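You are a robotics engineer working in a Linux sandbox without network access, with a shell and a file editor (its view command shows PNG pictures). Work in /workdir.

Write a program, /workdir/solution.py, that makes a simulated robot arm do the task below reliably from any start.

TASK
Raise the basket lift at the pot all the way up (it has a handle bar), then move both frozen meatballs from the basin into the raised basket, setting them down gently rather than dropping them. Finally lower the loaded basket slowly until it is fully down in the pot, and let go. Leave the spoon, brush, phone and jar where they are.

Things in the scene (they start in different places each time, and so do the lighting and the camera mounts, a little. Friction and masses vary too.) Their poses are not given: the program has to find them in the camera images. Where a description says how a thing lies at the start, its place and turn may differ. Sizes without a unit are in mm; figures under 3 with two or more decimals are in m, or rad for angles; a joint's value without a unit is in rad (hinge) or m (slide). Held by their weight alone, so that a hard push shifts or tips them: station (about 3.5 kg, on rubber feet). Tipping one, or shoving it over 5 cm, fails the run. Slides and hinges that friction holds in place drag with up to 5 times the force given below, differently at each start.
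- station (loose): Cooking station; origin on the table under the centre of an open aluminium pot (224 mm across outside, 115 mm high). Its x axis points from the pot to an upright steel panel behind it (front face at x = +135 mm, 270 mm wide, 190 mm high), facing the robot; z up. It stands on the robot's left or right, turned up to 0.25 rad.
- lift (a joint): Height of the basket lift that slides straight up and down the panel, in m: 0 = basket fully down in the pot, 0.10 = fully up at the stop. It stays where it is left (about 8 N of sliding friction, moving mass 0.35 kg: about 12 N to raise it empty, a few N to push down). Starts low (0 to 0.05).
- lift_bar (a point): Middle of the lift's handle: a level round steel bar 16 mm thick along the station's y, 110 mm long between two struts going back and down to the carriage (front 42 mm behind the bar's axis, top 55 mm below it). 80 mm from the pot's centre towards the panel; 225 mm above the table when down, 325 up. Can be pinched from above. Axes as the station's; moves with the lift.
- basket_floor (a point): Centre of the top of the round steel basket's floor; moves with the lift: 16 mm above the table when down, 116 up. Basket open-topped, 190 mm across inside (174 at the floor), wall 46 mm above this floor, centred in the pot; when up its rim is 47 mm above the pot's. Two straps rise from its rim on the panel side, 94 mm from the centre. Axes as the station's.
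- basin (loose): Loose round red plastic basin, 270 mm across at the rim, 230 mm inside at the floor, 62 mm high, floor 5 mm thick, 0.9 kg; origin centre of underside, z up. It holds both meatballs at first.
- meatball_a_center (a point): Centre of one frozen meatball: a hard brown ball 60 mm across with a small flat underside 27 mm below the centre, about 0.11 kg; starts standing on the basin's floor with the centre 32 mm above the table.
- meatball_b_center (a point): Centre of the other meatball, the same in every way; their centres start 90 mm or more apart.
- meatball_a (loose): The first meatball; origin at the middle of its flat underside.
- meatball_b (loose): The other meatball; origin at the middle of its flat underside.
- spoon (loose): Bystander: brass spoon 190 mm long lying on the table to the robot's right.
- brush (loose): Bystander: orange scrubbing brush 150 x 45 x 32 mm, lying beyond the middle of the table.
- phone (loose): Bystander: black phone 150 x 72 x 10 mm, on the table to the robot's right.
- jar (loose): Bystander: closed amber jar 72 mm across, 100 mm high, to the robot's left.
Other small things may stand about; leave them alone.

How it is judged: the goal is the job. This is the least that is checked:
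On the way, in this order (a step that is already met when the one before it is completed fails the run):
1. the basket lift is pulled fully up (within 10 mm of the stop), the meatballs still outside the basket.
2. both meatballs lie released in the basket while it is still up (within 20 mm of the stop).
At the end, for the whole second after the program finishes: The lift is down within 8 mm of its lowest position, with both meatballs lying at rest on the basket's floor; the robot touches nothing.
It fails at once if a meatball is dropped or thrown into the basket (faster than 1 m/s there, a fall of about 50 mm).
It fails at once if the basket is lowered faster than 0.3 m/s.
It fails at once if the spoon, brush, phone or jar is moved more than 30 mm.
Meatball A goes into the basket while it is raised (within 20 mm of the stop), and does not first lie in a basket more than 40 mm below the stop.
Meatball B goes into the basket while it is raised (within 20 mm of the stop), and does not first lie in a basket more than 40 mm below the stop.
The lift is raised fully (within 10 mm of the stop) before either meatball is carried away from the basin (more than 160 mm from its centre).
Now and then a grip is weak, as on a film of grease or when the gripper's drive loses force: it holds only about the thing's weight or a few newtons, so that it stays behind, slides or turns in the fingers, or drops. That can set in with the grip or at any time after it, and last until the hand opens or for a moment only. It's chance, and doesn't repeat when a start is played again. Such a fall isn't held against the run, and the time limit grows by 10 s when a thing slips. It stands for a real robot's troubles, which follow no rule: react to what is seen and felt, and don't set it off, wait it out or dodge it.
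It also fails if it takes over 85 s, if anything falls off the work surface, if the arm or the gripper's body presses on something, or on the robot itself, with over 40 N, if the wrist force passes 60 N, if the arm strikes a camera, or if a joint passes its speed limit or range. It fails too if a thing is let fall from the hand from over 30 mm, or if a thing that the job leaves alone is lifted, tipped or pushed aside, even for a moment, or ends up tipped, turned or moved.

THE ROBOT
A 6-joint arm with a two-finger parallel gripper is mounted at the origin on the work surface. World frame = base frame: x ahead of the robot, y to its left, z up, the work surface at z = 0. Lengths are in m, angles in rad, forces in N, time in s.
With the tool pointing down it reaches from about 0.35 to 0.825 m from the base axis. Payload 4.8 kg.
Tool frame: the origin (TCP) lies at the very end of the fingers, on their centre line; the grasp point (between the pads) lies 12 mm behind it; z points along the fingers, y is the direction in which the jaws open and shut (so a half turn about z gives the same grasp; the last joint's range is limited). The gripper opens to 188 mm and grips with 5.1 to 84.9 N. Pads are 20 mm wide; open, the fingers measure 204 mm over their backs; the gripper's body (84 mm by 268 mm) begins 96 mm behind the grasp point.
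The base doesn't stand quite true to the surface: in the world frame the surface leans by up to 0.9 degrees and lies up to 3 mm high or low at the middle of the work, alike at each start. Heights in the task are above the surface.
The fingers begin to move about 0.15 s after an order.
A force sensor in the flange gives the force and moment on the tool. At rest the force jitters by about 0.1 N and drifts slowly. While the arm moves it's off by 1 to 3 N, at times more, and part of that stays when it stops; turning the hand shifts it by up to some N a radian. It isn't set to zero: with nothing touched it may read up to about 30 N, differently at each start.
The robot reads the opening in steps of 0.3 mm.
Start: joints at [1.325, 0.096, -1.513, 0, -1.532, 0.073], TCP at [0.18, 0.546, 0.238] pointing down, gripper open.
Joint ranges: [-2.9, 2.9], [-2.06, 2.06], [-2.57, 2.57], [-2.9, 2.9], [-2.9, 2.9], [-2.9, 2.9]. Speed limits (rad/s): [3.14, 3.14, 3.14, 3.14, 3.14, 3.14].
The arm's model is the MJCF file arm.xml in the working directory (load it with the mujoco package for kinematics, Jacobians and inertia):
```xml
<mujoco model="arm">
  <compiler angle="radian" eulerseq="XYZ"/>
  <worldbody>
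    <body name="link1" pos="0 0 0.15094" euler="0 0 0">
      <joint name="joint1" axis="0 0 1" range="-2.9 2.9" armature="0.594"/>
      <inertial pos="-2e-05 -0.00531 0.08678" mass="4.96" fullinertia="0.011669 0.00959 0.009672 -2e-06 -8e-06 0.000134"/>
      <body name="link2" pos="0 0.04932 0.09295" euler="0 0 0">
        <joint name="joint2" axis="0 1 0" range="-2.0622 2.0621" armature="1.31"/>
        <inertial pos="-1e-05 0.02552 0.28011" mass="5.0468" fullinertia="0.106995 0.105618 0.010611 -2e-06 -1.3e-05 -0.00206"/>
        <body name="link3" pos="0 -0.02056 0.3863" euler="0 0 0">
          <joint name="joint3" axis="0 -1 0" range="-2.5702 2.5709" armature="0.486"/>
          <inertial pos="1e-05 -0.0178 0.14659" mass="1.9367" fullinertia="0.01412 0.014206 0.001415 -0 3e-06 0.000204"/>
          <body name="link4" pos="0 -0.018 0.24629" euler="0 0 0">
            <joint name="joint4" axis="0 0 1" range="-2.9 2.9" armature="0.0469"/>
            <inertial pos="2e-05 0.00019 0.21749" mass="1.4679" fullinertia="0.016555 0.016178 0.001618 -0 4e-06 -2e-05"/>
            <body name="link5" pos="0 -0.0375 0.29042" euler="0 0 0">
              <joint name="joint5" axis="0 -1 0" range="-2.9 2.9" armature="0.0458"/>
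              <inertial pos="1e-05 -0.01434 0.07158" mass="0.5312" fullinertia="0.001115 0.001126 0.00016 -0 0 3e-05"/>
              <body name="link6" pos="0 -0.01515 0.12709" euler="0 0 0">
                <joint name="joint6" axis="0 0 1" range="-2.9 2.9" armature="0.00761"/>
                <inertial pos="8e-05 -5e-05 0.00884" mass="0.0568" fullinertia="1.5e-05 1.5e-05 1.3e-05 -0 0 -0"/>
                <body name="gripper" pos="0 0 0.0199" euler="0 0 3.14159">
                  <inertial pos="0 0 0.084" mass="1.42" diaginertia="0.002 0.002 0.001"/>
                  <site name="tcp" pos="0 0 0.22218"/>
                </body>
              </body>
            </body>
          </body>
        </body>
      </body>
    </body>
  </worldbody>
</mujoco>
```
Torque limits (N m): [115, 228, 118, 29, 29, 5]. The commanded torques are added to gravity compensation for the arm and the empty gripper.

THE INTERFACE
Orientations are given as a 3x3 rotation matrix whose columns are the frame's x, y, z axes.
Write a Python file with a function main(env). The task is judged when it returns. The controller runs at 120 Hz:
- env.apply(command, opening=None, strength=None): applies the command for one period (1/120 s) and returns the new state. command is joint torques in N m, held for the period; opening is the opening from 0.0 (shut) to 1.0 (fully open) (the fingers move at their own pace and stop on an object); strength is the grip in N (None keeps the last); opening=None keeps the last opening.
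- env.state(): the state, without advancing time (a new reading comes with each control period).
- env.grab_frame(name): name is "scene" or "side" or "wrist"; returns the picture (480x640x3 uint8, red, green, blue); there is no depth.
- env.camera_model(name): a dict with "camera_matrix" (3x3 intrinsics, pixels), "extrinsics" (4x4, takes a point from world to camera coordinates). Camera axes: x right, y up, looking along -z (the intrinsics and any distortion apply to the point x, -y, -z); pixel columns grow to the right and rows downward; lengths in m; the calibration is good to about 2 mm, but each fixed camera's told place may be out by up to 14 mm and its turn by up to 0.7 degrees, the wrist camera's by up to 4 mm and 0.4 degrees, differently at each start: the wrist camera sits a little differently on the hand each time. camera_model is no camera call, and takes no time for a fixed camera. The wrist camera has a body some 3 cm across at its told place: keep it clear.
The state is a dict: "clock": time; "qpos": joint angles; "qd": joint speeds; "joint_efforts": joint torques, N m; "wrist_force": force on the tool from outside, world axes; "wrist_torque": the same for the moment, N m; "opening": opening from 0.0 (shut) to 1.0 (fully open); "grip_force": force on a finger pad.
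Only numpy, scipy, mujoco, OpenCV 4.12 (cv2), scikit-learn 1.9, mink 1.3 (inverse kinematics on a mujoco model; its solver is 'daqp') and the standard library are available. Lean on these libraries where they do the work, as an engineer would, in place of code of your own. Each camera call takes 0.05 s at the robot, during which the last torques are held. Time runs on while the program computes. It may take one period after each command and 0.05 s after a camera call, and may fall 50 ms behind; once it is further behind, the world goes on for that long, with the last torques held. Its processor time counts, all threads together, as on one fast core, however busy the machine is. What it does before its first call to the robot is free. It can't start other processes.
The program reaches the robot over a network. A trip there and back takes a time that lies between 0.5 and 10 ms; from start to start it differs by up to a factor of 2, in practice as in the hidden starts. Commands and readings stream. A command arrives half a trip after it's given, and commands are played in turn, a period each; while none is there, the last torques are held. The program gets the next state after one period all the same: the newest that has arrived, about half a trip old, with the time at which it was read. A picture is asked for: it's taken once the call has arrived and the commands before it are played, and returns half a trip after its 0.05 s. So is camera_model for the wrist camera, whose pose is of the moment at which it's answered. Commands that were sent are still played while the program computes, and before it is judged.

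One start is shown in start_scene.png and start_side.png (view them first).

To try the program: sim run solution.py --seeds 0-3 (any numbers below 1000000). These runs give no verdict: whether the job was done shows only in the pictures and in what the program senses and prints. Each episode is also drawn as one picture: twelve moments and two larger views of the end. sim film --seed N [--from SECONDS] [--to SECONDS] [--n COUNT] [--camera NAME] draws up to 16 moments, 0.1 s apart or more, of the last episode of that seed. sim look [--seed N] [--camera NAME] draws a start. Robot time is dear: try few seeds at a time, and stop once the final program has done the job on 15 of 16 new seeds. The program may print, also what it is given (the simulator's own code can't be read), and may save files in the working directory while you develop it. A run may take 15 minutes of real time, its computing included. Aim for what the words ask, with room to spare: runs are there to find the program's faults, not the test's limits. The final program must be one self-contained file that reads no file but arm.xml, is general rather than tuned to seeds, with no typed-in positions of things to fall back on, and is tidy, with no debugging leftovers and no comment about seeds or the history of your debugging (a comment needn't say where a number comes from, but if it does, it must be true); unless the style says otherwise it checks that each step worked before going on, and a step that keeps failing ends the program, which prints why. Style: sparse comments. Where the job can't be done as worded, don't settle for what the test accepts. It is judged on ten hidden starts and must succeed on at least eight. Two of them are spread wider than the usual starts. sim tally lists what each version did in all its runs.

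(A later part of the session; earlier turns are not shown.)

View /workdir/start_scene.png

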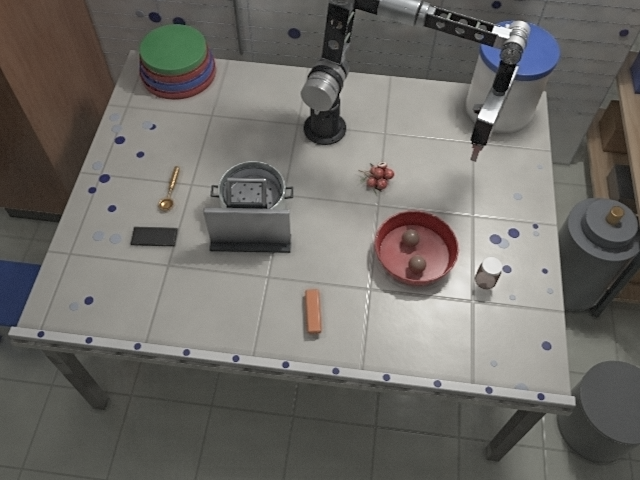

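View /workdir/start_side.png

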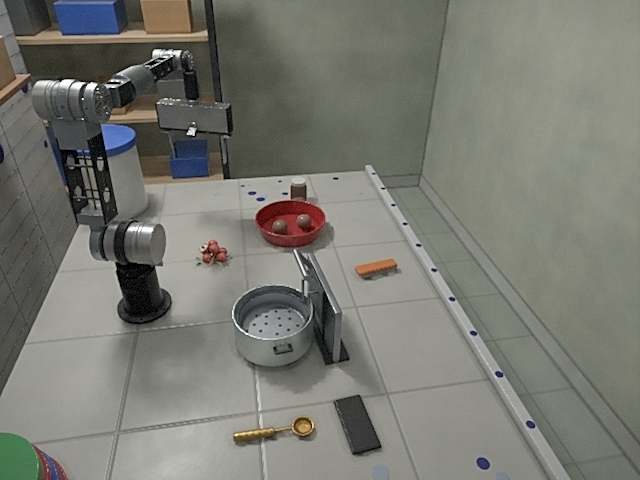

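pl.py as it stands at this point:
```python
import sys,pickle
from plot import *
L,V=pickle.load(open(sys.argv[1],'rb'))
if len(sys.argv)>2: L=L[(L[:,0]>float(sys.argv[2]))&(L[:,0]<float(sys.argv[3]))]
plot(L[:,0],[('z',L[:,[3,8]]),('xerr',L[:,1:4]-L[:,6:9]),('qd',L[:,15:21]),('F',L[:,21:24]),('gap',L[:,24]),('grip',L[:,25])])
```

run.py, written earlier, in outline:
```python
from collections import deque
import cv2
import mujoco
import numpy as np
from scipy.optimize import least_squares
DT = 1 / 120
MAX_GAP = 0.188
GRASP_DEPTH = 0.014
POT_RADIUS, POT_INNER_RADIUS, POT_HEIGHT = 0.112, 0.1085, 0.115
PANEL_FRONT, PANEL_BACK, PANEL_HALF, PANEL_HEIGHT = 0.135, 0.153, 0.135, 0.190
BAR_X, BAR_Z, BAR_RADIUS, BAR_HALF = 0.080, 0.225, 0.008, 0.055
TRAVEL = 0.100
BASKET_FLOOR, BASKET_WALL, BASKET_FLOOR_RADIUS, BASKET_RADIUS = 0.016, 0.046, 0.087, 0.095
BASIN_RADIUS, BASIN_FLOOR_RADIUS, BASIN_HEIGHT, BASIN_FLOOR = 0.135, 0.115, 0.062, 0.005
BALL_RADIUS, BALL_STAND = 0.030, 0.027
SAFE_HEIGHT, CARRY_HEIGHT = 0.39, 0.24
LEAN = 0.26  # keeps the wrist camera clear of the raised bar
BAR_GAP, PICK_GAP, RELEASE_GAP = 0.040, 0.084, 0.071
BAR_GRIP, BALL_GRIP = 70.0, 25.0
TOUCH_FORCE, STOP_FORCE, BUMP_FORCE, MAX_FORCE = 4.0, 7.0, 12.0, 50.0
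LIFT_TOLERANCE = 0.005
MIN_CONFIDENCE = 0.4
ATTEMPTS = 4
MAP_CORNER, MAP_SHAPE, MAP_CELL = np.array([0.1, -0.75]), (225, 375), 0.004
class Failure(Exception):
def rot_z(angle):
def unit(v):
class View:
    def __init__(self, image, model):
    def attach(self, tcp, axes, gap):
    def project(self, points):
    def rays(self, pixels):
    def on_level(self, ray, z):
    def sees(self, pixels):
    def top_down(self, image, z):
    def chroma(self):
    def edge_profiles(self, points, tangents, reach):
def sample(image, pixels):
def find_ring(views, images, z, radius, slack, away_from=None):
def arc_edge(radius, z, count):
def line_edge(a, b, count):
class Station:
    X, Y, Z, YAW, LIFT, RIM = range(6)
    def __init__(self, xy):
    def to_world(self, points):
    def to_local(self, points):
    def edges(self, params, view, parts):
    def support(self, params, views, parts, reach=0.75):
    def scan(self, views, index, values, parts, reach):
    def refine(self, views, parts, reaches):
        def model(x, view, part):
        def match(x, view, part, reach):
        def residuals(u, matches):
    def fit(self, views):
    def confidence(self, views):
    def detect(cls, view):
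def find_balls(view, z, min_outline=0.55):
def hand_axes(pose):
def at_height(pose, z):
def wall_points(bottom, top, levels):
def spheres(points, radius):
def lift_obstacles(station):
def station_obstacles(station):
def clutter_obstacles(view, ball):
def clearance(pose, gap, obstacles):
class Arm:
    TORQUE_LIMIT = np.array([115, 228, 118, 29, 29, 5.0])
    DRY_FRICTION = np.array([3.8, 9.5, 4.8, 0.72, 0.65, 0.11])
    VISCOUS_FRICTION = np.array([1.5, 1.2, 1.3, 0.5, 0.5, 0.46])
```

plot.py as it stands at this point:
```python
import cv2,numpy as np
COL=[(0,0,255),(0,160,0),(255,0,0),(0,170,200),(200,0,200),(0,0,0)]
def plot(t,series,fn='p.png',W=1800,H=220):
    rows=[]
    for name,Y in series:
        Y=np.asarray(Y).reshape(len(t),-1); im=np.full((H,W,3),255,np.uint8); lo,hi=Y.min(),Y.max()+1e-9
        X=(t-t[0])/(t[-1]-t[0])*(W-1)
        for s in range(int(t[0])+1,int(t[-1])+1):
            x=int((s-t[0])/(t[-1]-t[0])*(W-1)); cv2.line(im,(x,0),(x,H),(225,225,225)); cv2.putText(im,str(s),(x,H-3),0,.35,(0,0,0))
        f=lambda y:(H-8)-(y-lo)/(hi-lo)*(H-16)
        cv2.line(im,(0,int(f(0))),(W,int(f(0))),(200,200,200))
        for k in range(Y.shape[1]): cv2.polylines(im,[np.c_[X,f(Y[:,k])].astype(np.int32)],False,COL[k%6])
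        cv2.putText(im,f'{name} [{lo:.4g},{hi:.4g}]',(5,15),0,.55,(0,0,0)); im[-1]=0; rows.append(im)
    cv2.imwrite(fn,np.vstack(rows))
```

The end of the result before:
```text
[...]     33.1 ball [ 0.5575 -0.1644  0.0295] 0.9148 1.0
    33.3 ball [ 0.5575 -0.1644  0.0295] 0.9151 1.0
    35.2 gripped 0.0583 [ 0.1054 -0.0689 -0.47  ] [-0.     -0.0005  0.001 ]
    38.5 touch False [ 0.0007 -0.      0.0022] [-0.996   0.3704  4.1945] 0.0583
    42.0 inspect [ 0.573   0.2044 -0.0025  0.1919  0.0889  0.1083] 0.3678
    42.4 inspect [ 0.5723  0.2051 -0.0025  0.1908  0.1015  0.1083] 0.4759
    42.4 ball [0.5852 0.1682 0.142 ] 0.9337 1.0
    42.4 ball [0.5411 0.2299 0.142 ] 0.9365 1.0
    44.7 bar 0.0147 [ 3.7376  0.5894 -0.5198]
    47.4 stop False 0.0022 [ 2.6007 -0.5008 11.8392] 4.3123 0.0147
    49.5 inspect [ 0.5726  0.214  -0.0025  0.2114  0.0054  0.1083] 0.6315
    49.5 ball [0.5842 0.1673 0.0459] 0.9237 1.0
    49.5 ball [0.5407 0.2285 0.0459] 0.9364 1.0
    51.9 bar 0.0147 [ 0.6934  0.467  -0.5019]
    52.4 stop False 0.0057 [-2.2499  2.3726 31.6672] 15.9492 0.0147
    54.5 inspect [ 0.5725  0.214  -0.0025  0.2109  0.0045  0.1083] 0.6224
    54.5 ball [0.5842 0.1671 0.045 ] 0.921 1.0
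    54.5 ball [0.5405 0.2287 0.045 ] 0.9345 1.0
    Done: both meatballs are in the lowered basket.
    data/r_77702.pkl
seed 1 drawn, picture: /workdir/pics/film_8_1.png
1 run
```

```bash
cd /workdir; python pl.py data/r_77702.pkl; cat > off.py <<'E'
from run import *
def load(f):
    L,V=pickle.load(open(f,'rb')); out=[]
    for d in V:
        v=View.__new__(View); v.__dict__.update(d); v.gray=cv2.cvtColor(v.image,cv2.COLOR_RGB2GRAY).astype(np.float32); out.append(v)
    return L,out
def grid(ims,n,fn='m.png'):
    while len(ims)%n: ims.append(ims[0]*0)
    cv2.imwrite(fn,np.vstack([np.hstack(ims[i:i+n]) for i in range(0,len(ims),n)]))
E
python -c "
from off import *
L,V=load('data/r_77702.pkl'); print([(i,round(v.t,1)) for i,v in enumerate(V)])
s=Station([0,0]); ims=[]
for i,l in ((2,.024),(3,.024),(4,.024),(5,.1),(9,.1),(15,.1),(16,.054),(17,.008),(18,0)):
    v=V[i]; s.params=np.array([0.5783,0.2148,-0.0025,0.2172,l,0.1083]); im=v.image[...,::-1].copy()
    for p in v.project(s.edges(s.params,v,('pot','panel','bar','basket'))[0]): cv2.circle(im,tuple((p+.5).astype(int)),1,(0,0,255),-1)
    ims.append(im)
grid(ims,3)
"
```

View /workdir/m.png

View /workdir/p.png

```text
[(0, 0.2), (1, 0.4), (2, 2.7), (3, 4.7), (4, 5.4), (5, 11.8), (6, 12.4), (7, 14.3), (8, 16.0), (9, 25.4), (10, 30.0), (11, 31.9), (12, 33.1), (13, 33.3), (14, 42.0), (15, 42.4), (16, 45.8), (17, 46.8), (18, 49.5), (19, 54.5)]
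```

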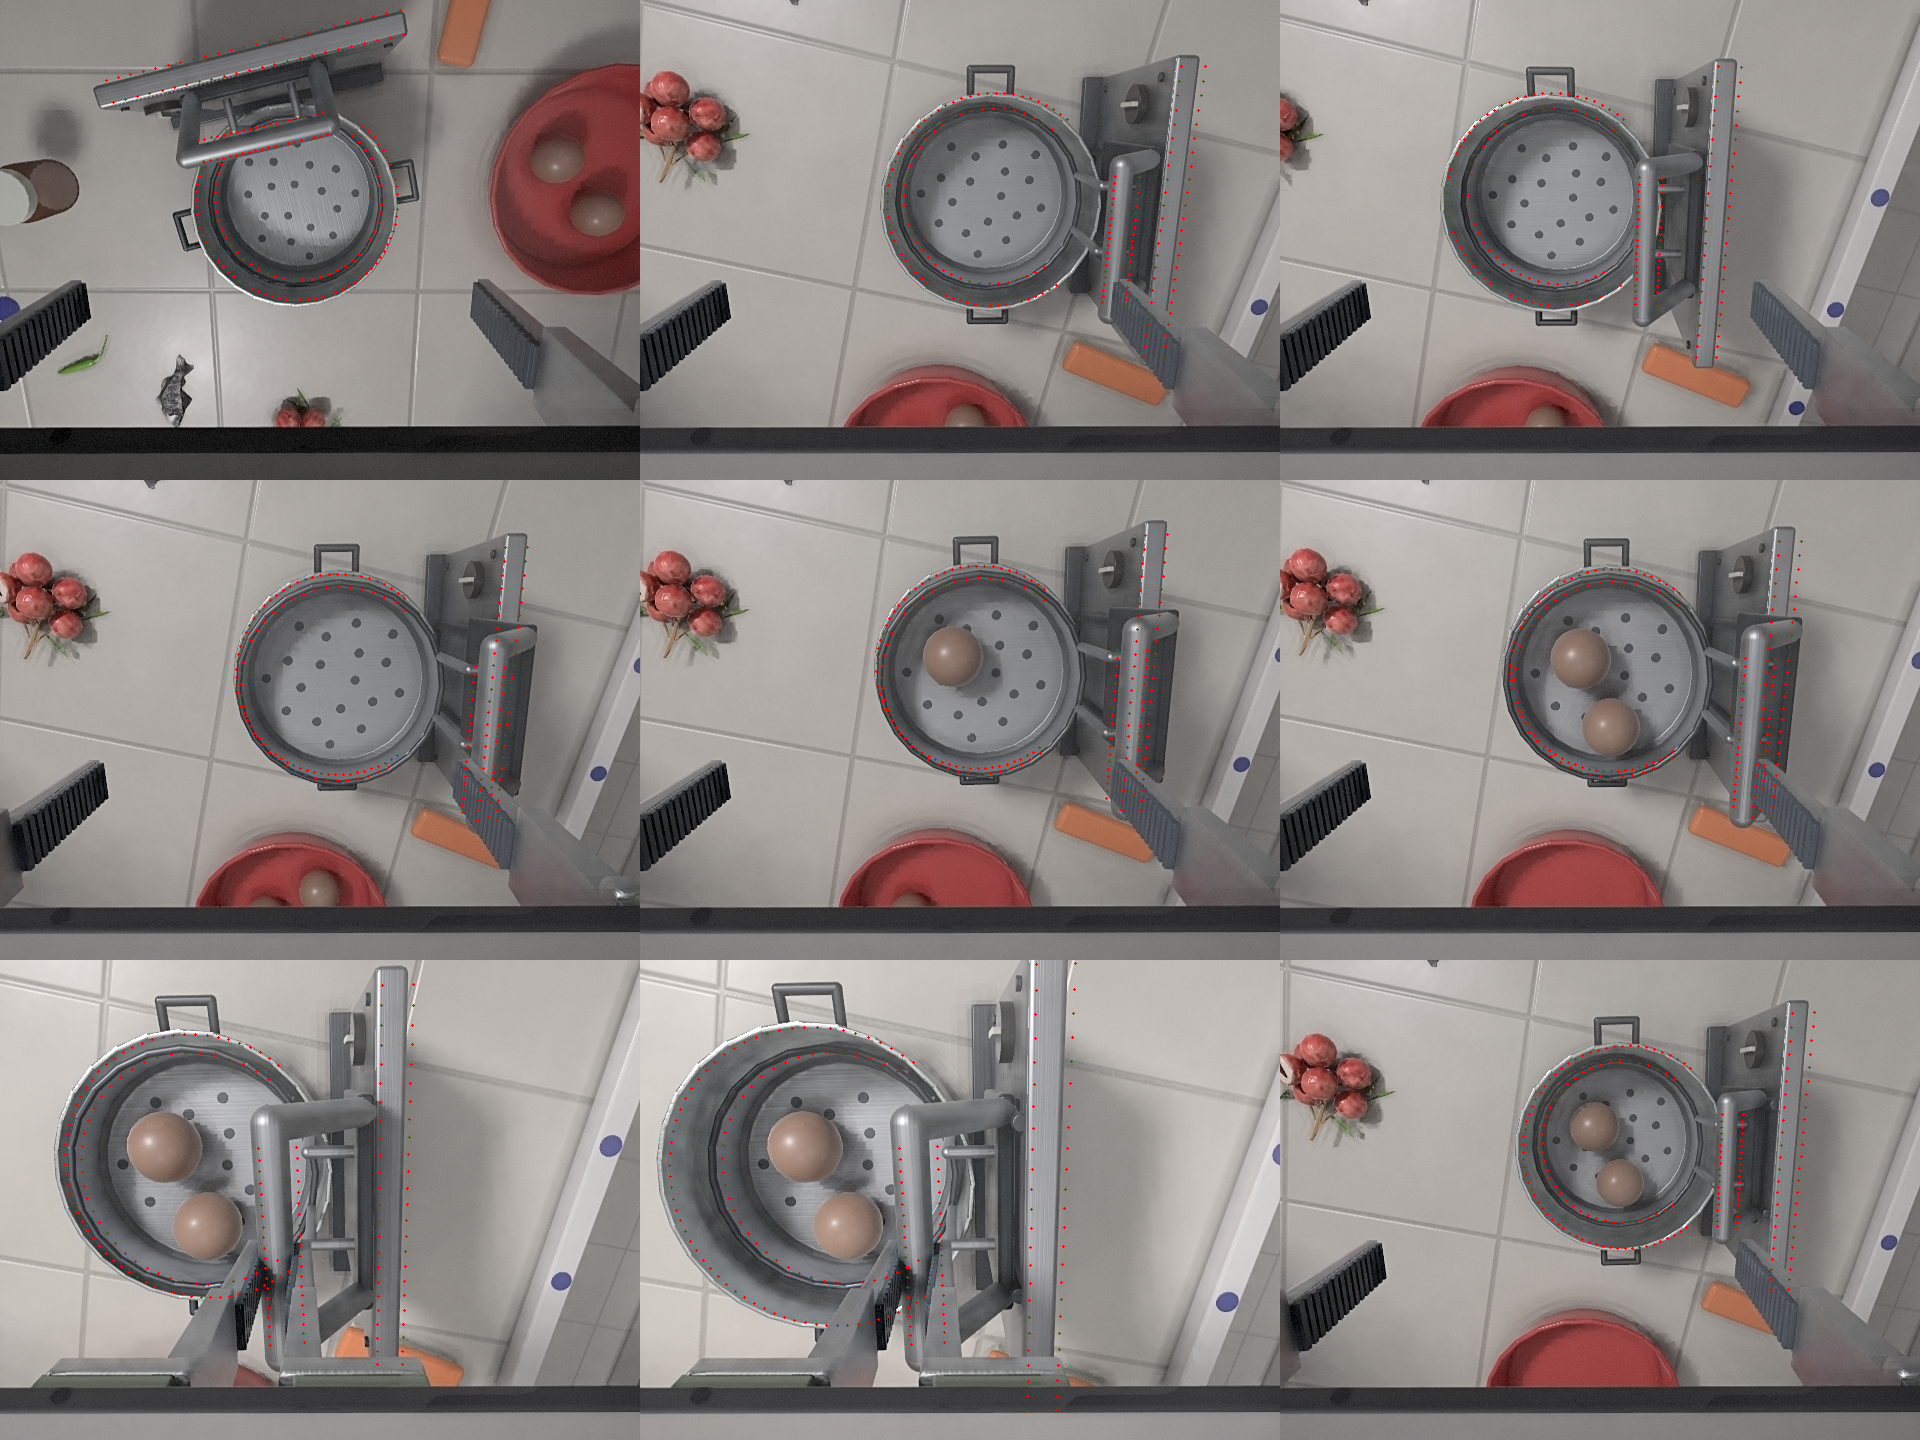

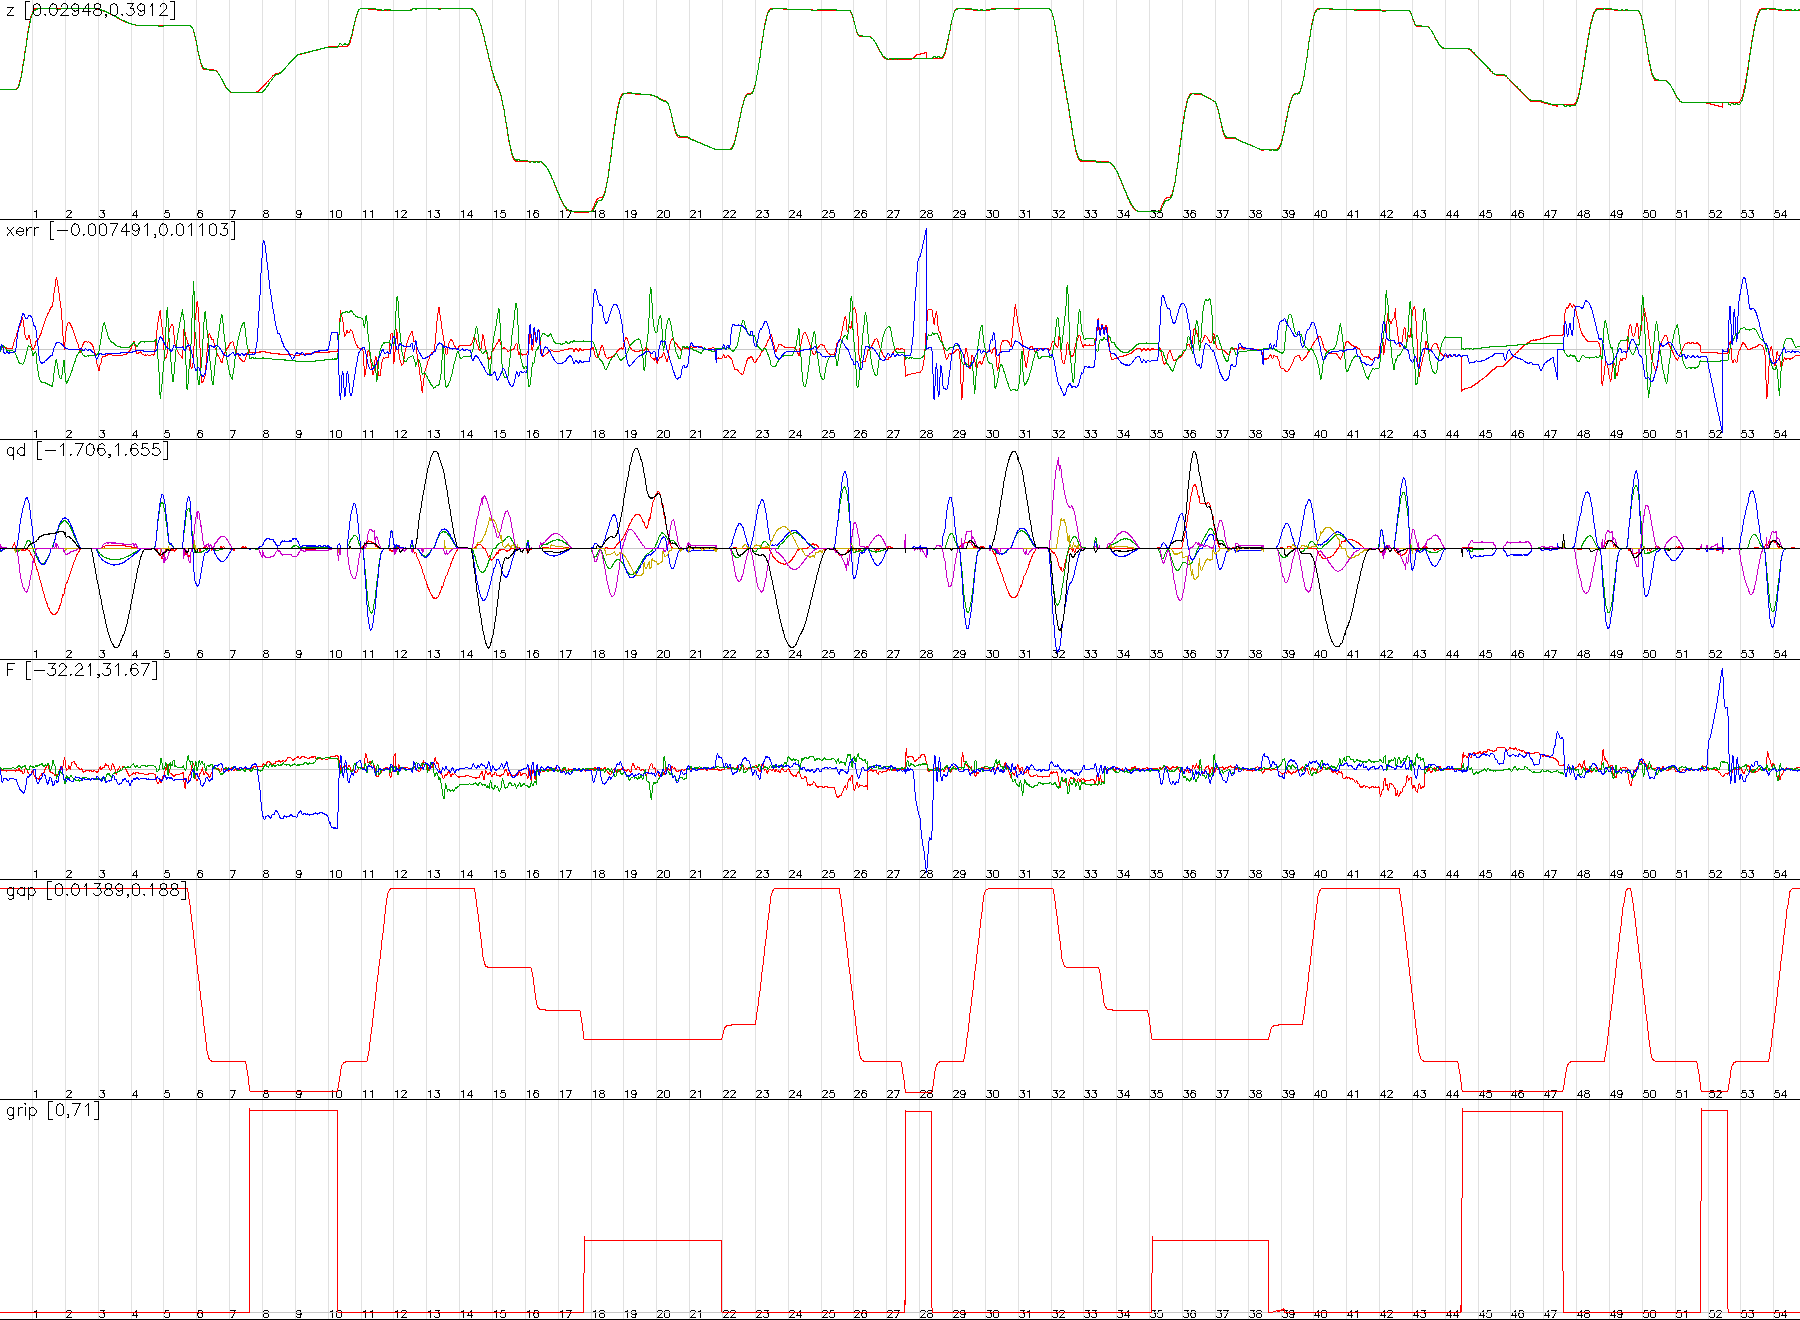

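```bash
cd /workdir; python -c "
from off import *
from plot import *
L,V=load('data/r_77702.pkl')
L=L[(L[:,0]>4)&(L[:,0]<12.5)]
plot(L[:,0],[('qe',L[:,9:12]),('qe',L[:,12:15]),('xerr',L[:,1:4]-L[:,6:9]),('qd',np.clip(L[:,15:18],-.2,.2)),('qd',np.clip(L[:,18:21],-.2,.2)),('F',L[:,21:24])])
s=Station([0,0]); ims=[]
s.params=np.array([0.5783,0.2148,-0.0025,0.2172,.024,0.1083])
for i in (2,3,4):
    v=V[i]; v.origin=v.origin+v.hand_axes@[.0034,.0041,0]
    for z,x0,x1,ls in ((.19,.125,.165,(.135,.153)),(.249,.06,.1,(.072,.088))):
        X,Y=np.mgrid[x0:x1:200j,-.15:.15:1500j]
        im=cv2.remap(v.image[...,::-1].copy(),v.project(s.to_world(np.dstack([X,Y,X*0+z]))).astype(np.float32),None,cv2.INTER_CUBIC)
        for l in ls: im[int((l-x0)*5000),::6]=(0,0,255)
        for y in (-.135,.135,-.055,.055): im[::6,int((y+.15)*5000)]=(0,0,255)
        ims.append(im)
grid(ims,1)
"
```

View /workdir/m.png

View /workdir/p.png

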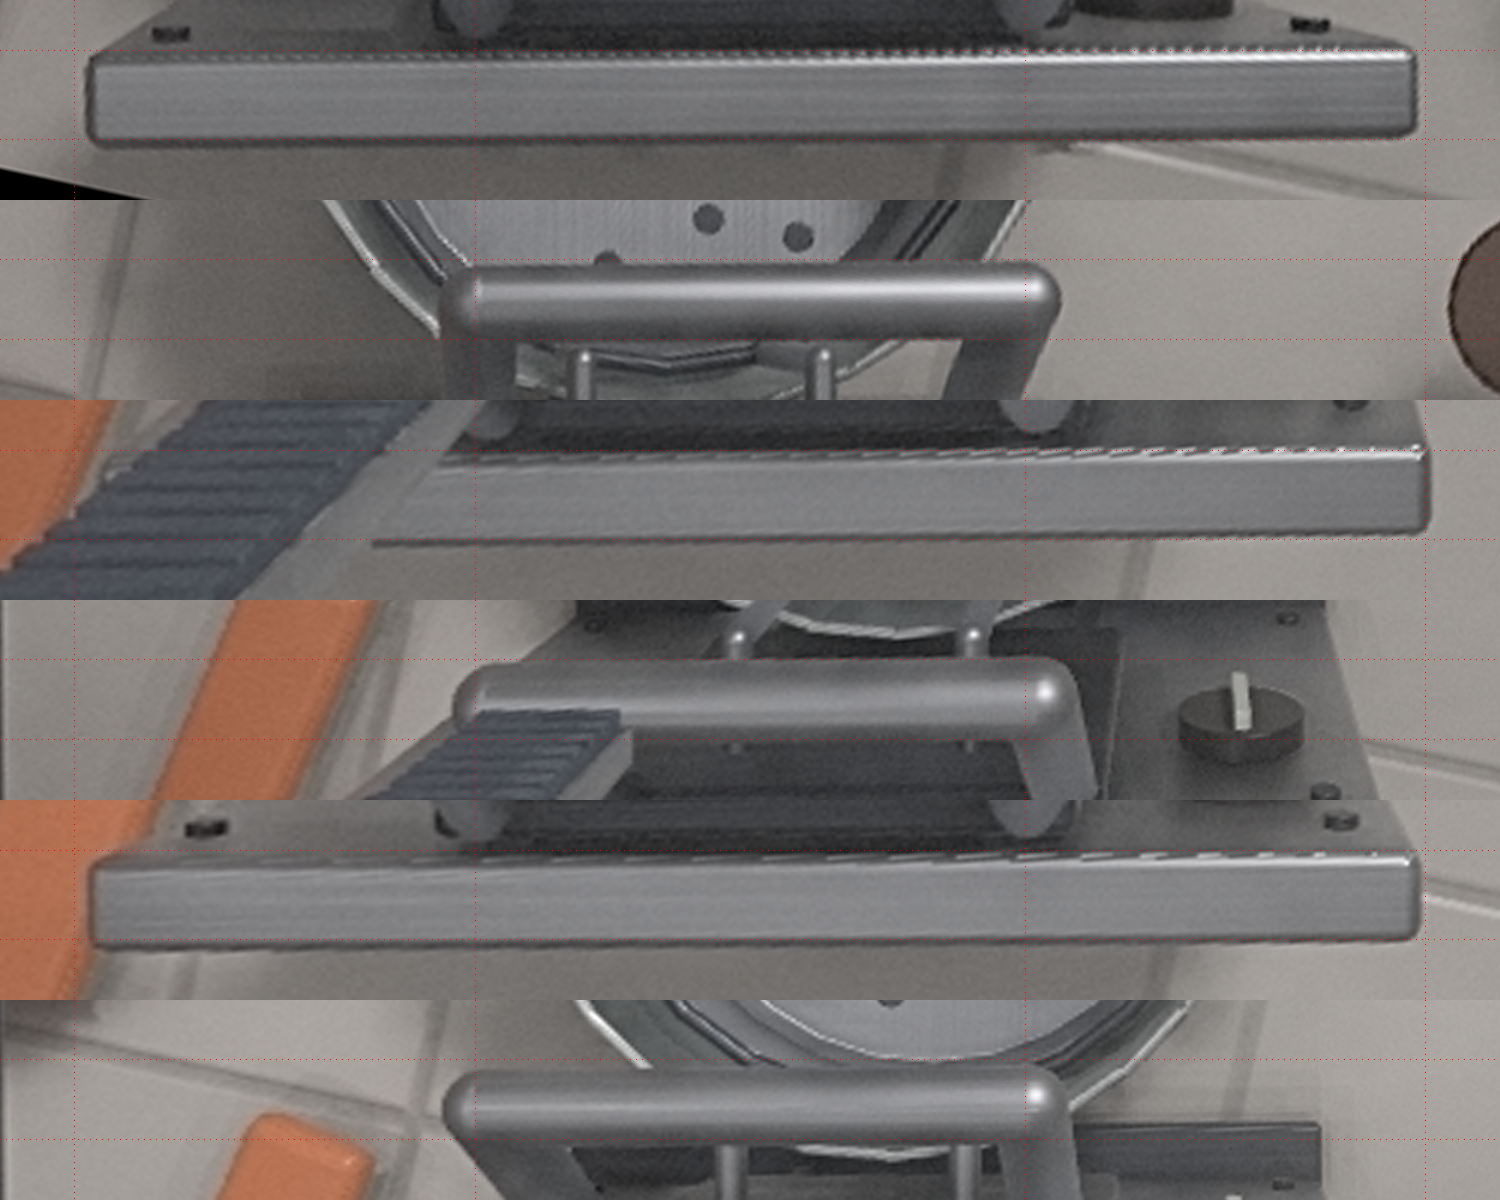

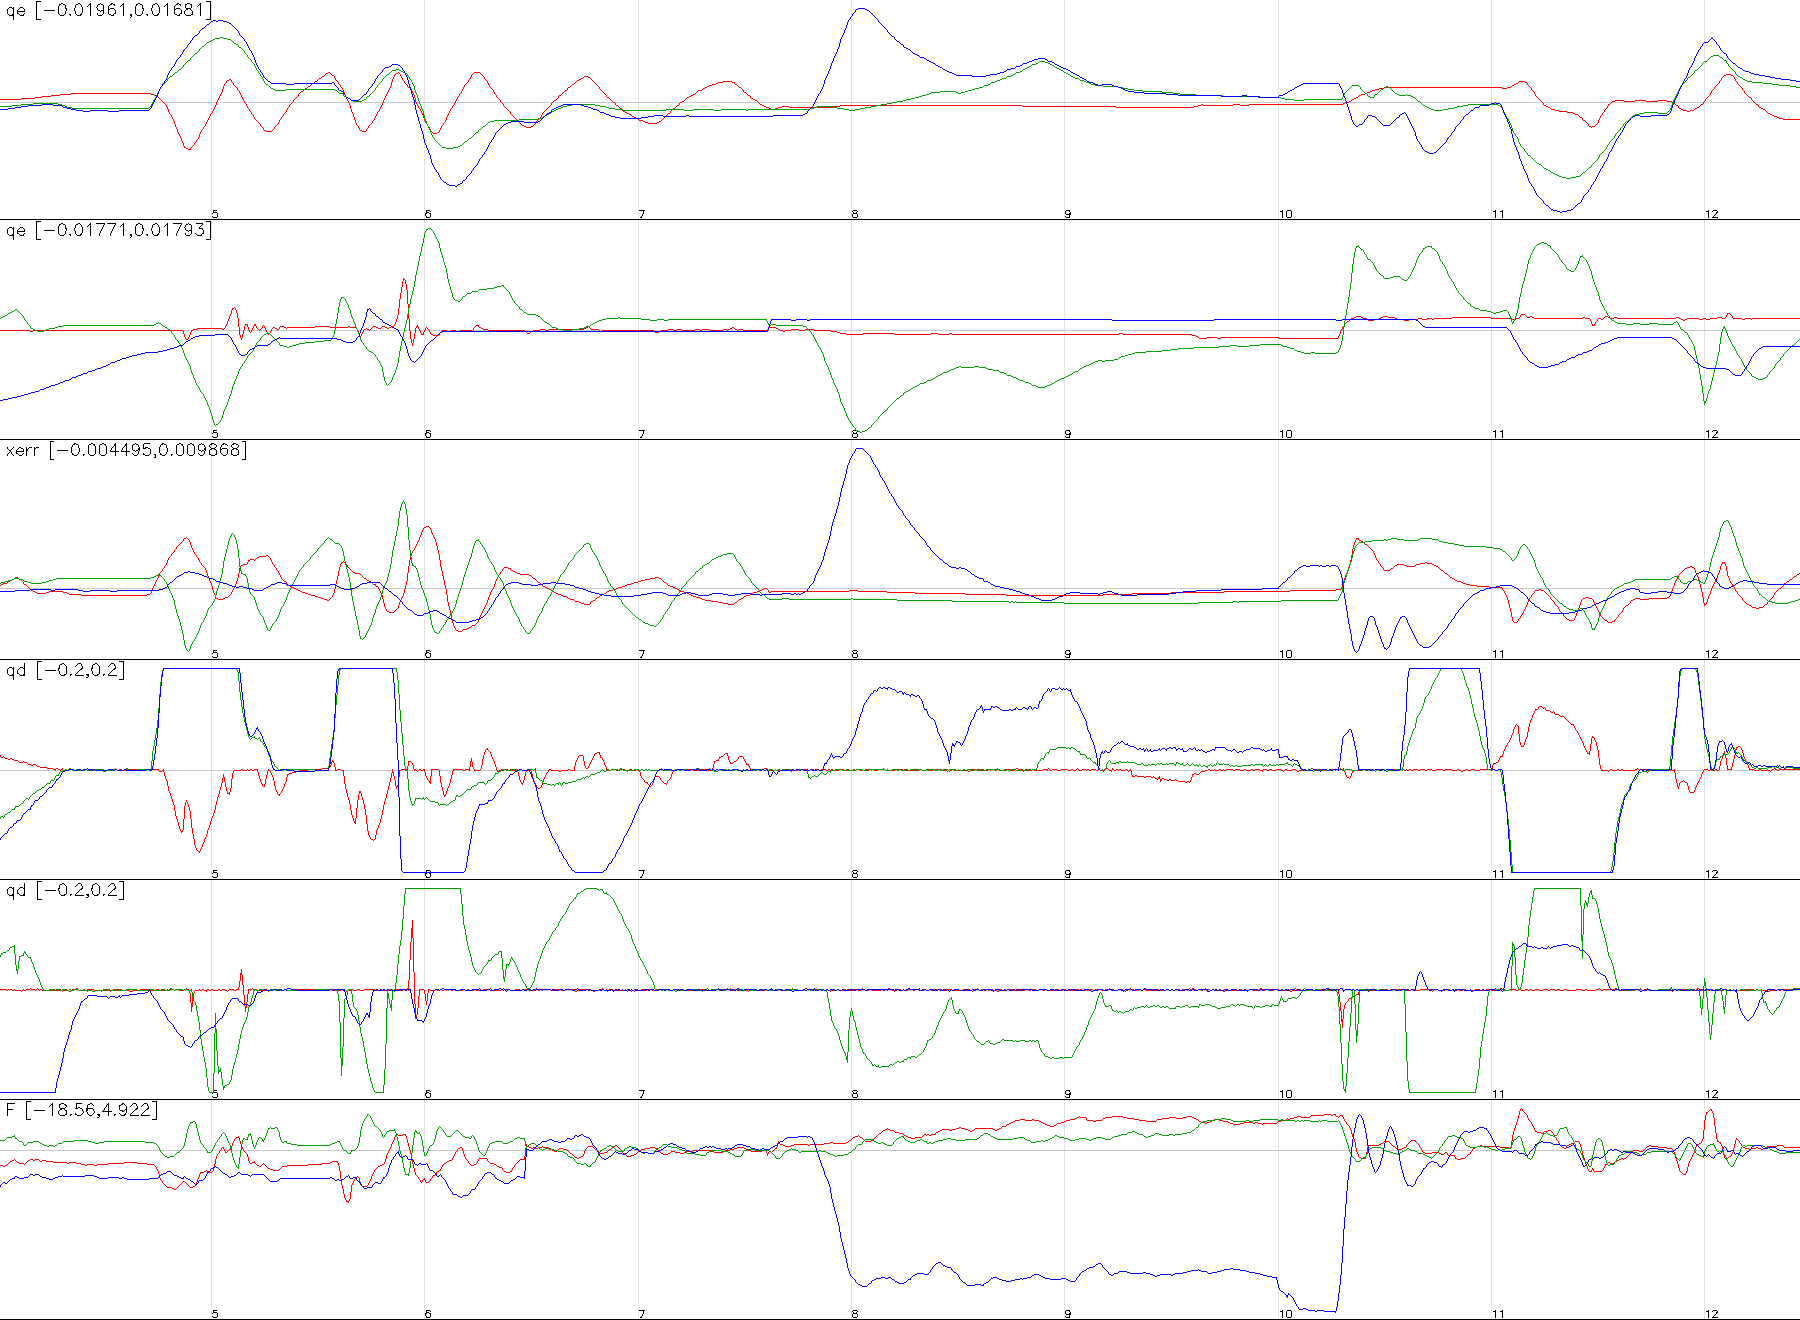

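```bash
cd /workdir; python -c "
from off import *
from plot import *
L,V=load('data/r_77702.pkl')
L=L[(L[:,0]>5.5)&(L[:,0]<11.7)]
class E:
    def state(s): return {'qpos':np.array([1.325,.096,-1.513,0,-1.532,.073]),'wrist_force':np.zeros(3)}
a=Arm(E())
q=np.array([a.solve(l[1:6]) for l in L])-L[:,9:15]
v=L[:,15:21]; I=np.vstack([np.zeros(6),np.cumsum((v[1:]+v[:-1])/2*np.diff(L[:,0])[:,None],0)])
plot(L[:,0],[('q-int qd, err %d'%j,np.c_[(q-q[0]-I)[:,j],np.clip(L[:,9+j],-.006,.006)]) for j in range(6)])
print(np.unique(np.diff(L[:,0]).round(3),return_counts=True))
for f in ('508_-286','564_178'): print(pickle.load(open('data/p_%s.pkl'%f,'rb'))[0][3][2]['camera_matrix'])
"
```

View /workdir/p.png

```text
(array([0.008]), array([737]))
[[439.0202   0.     320.5147]
 [  0.     439.0202 236.6975]
 [  0.       0.       1.    ]]
[[439.0202   0.     320.5147]
 [  0.     439.0202 236.6975]
 [  0.       0.       1.    ]]
```

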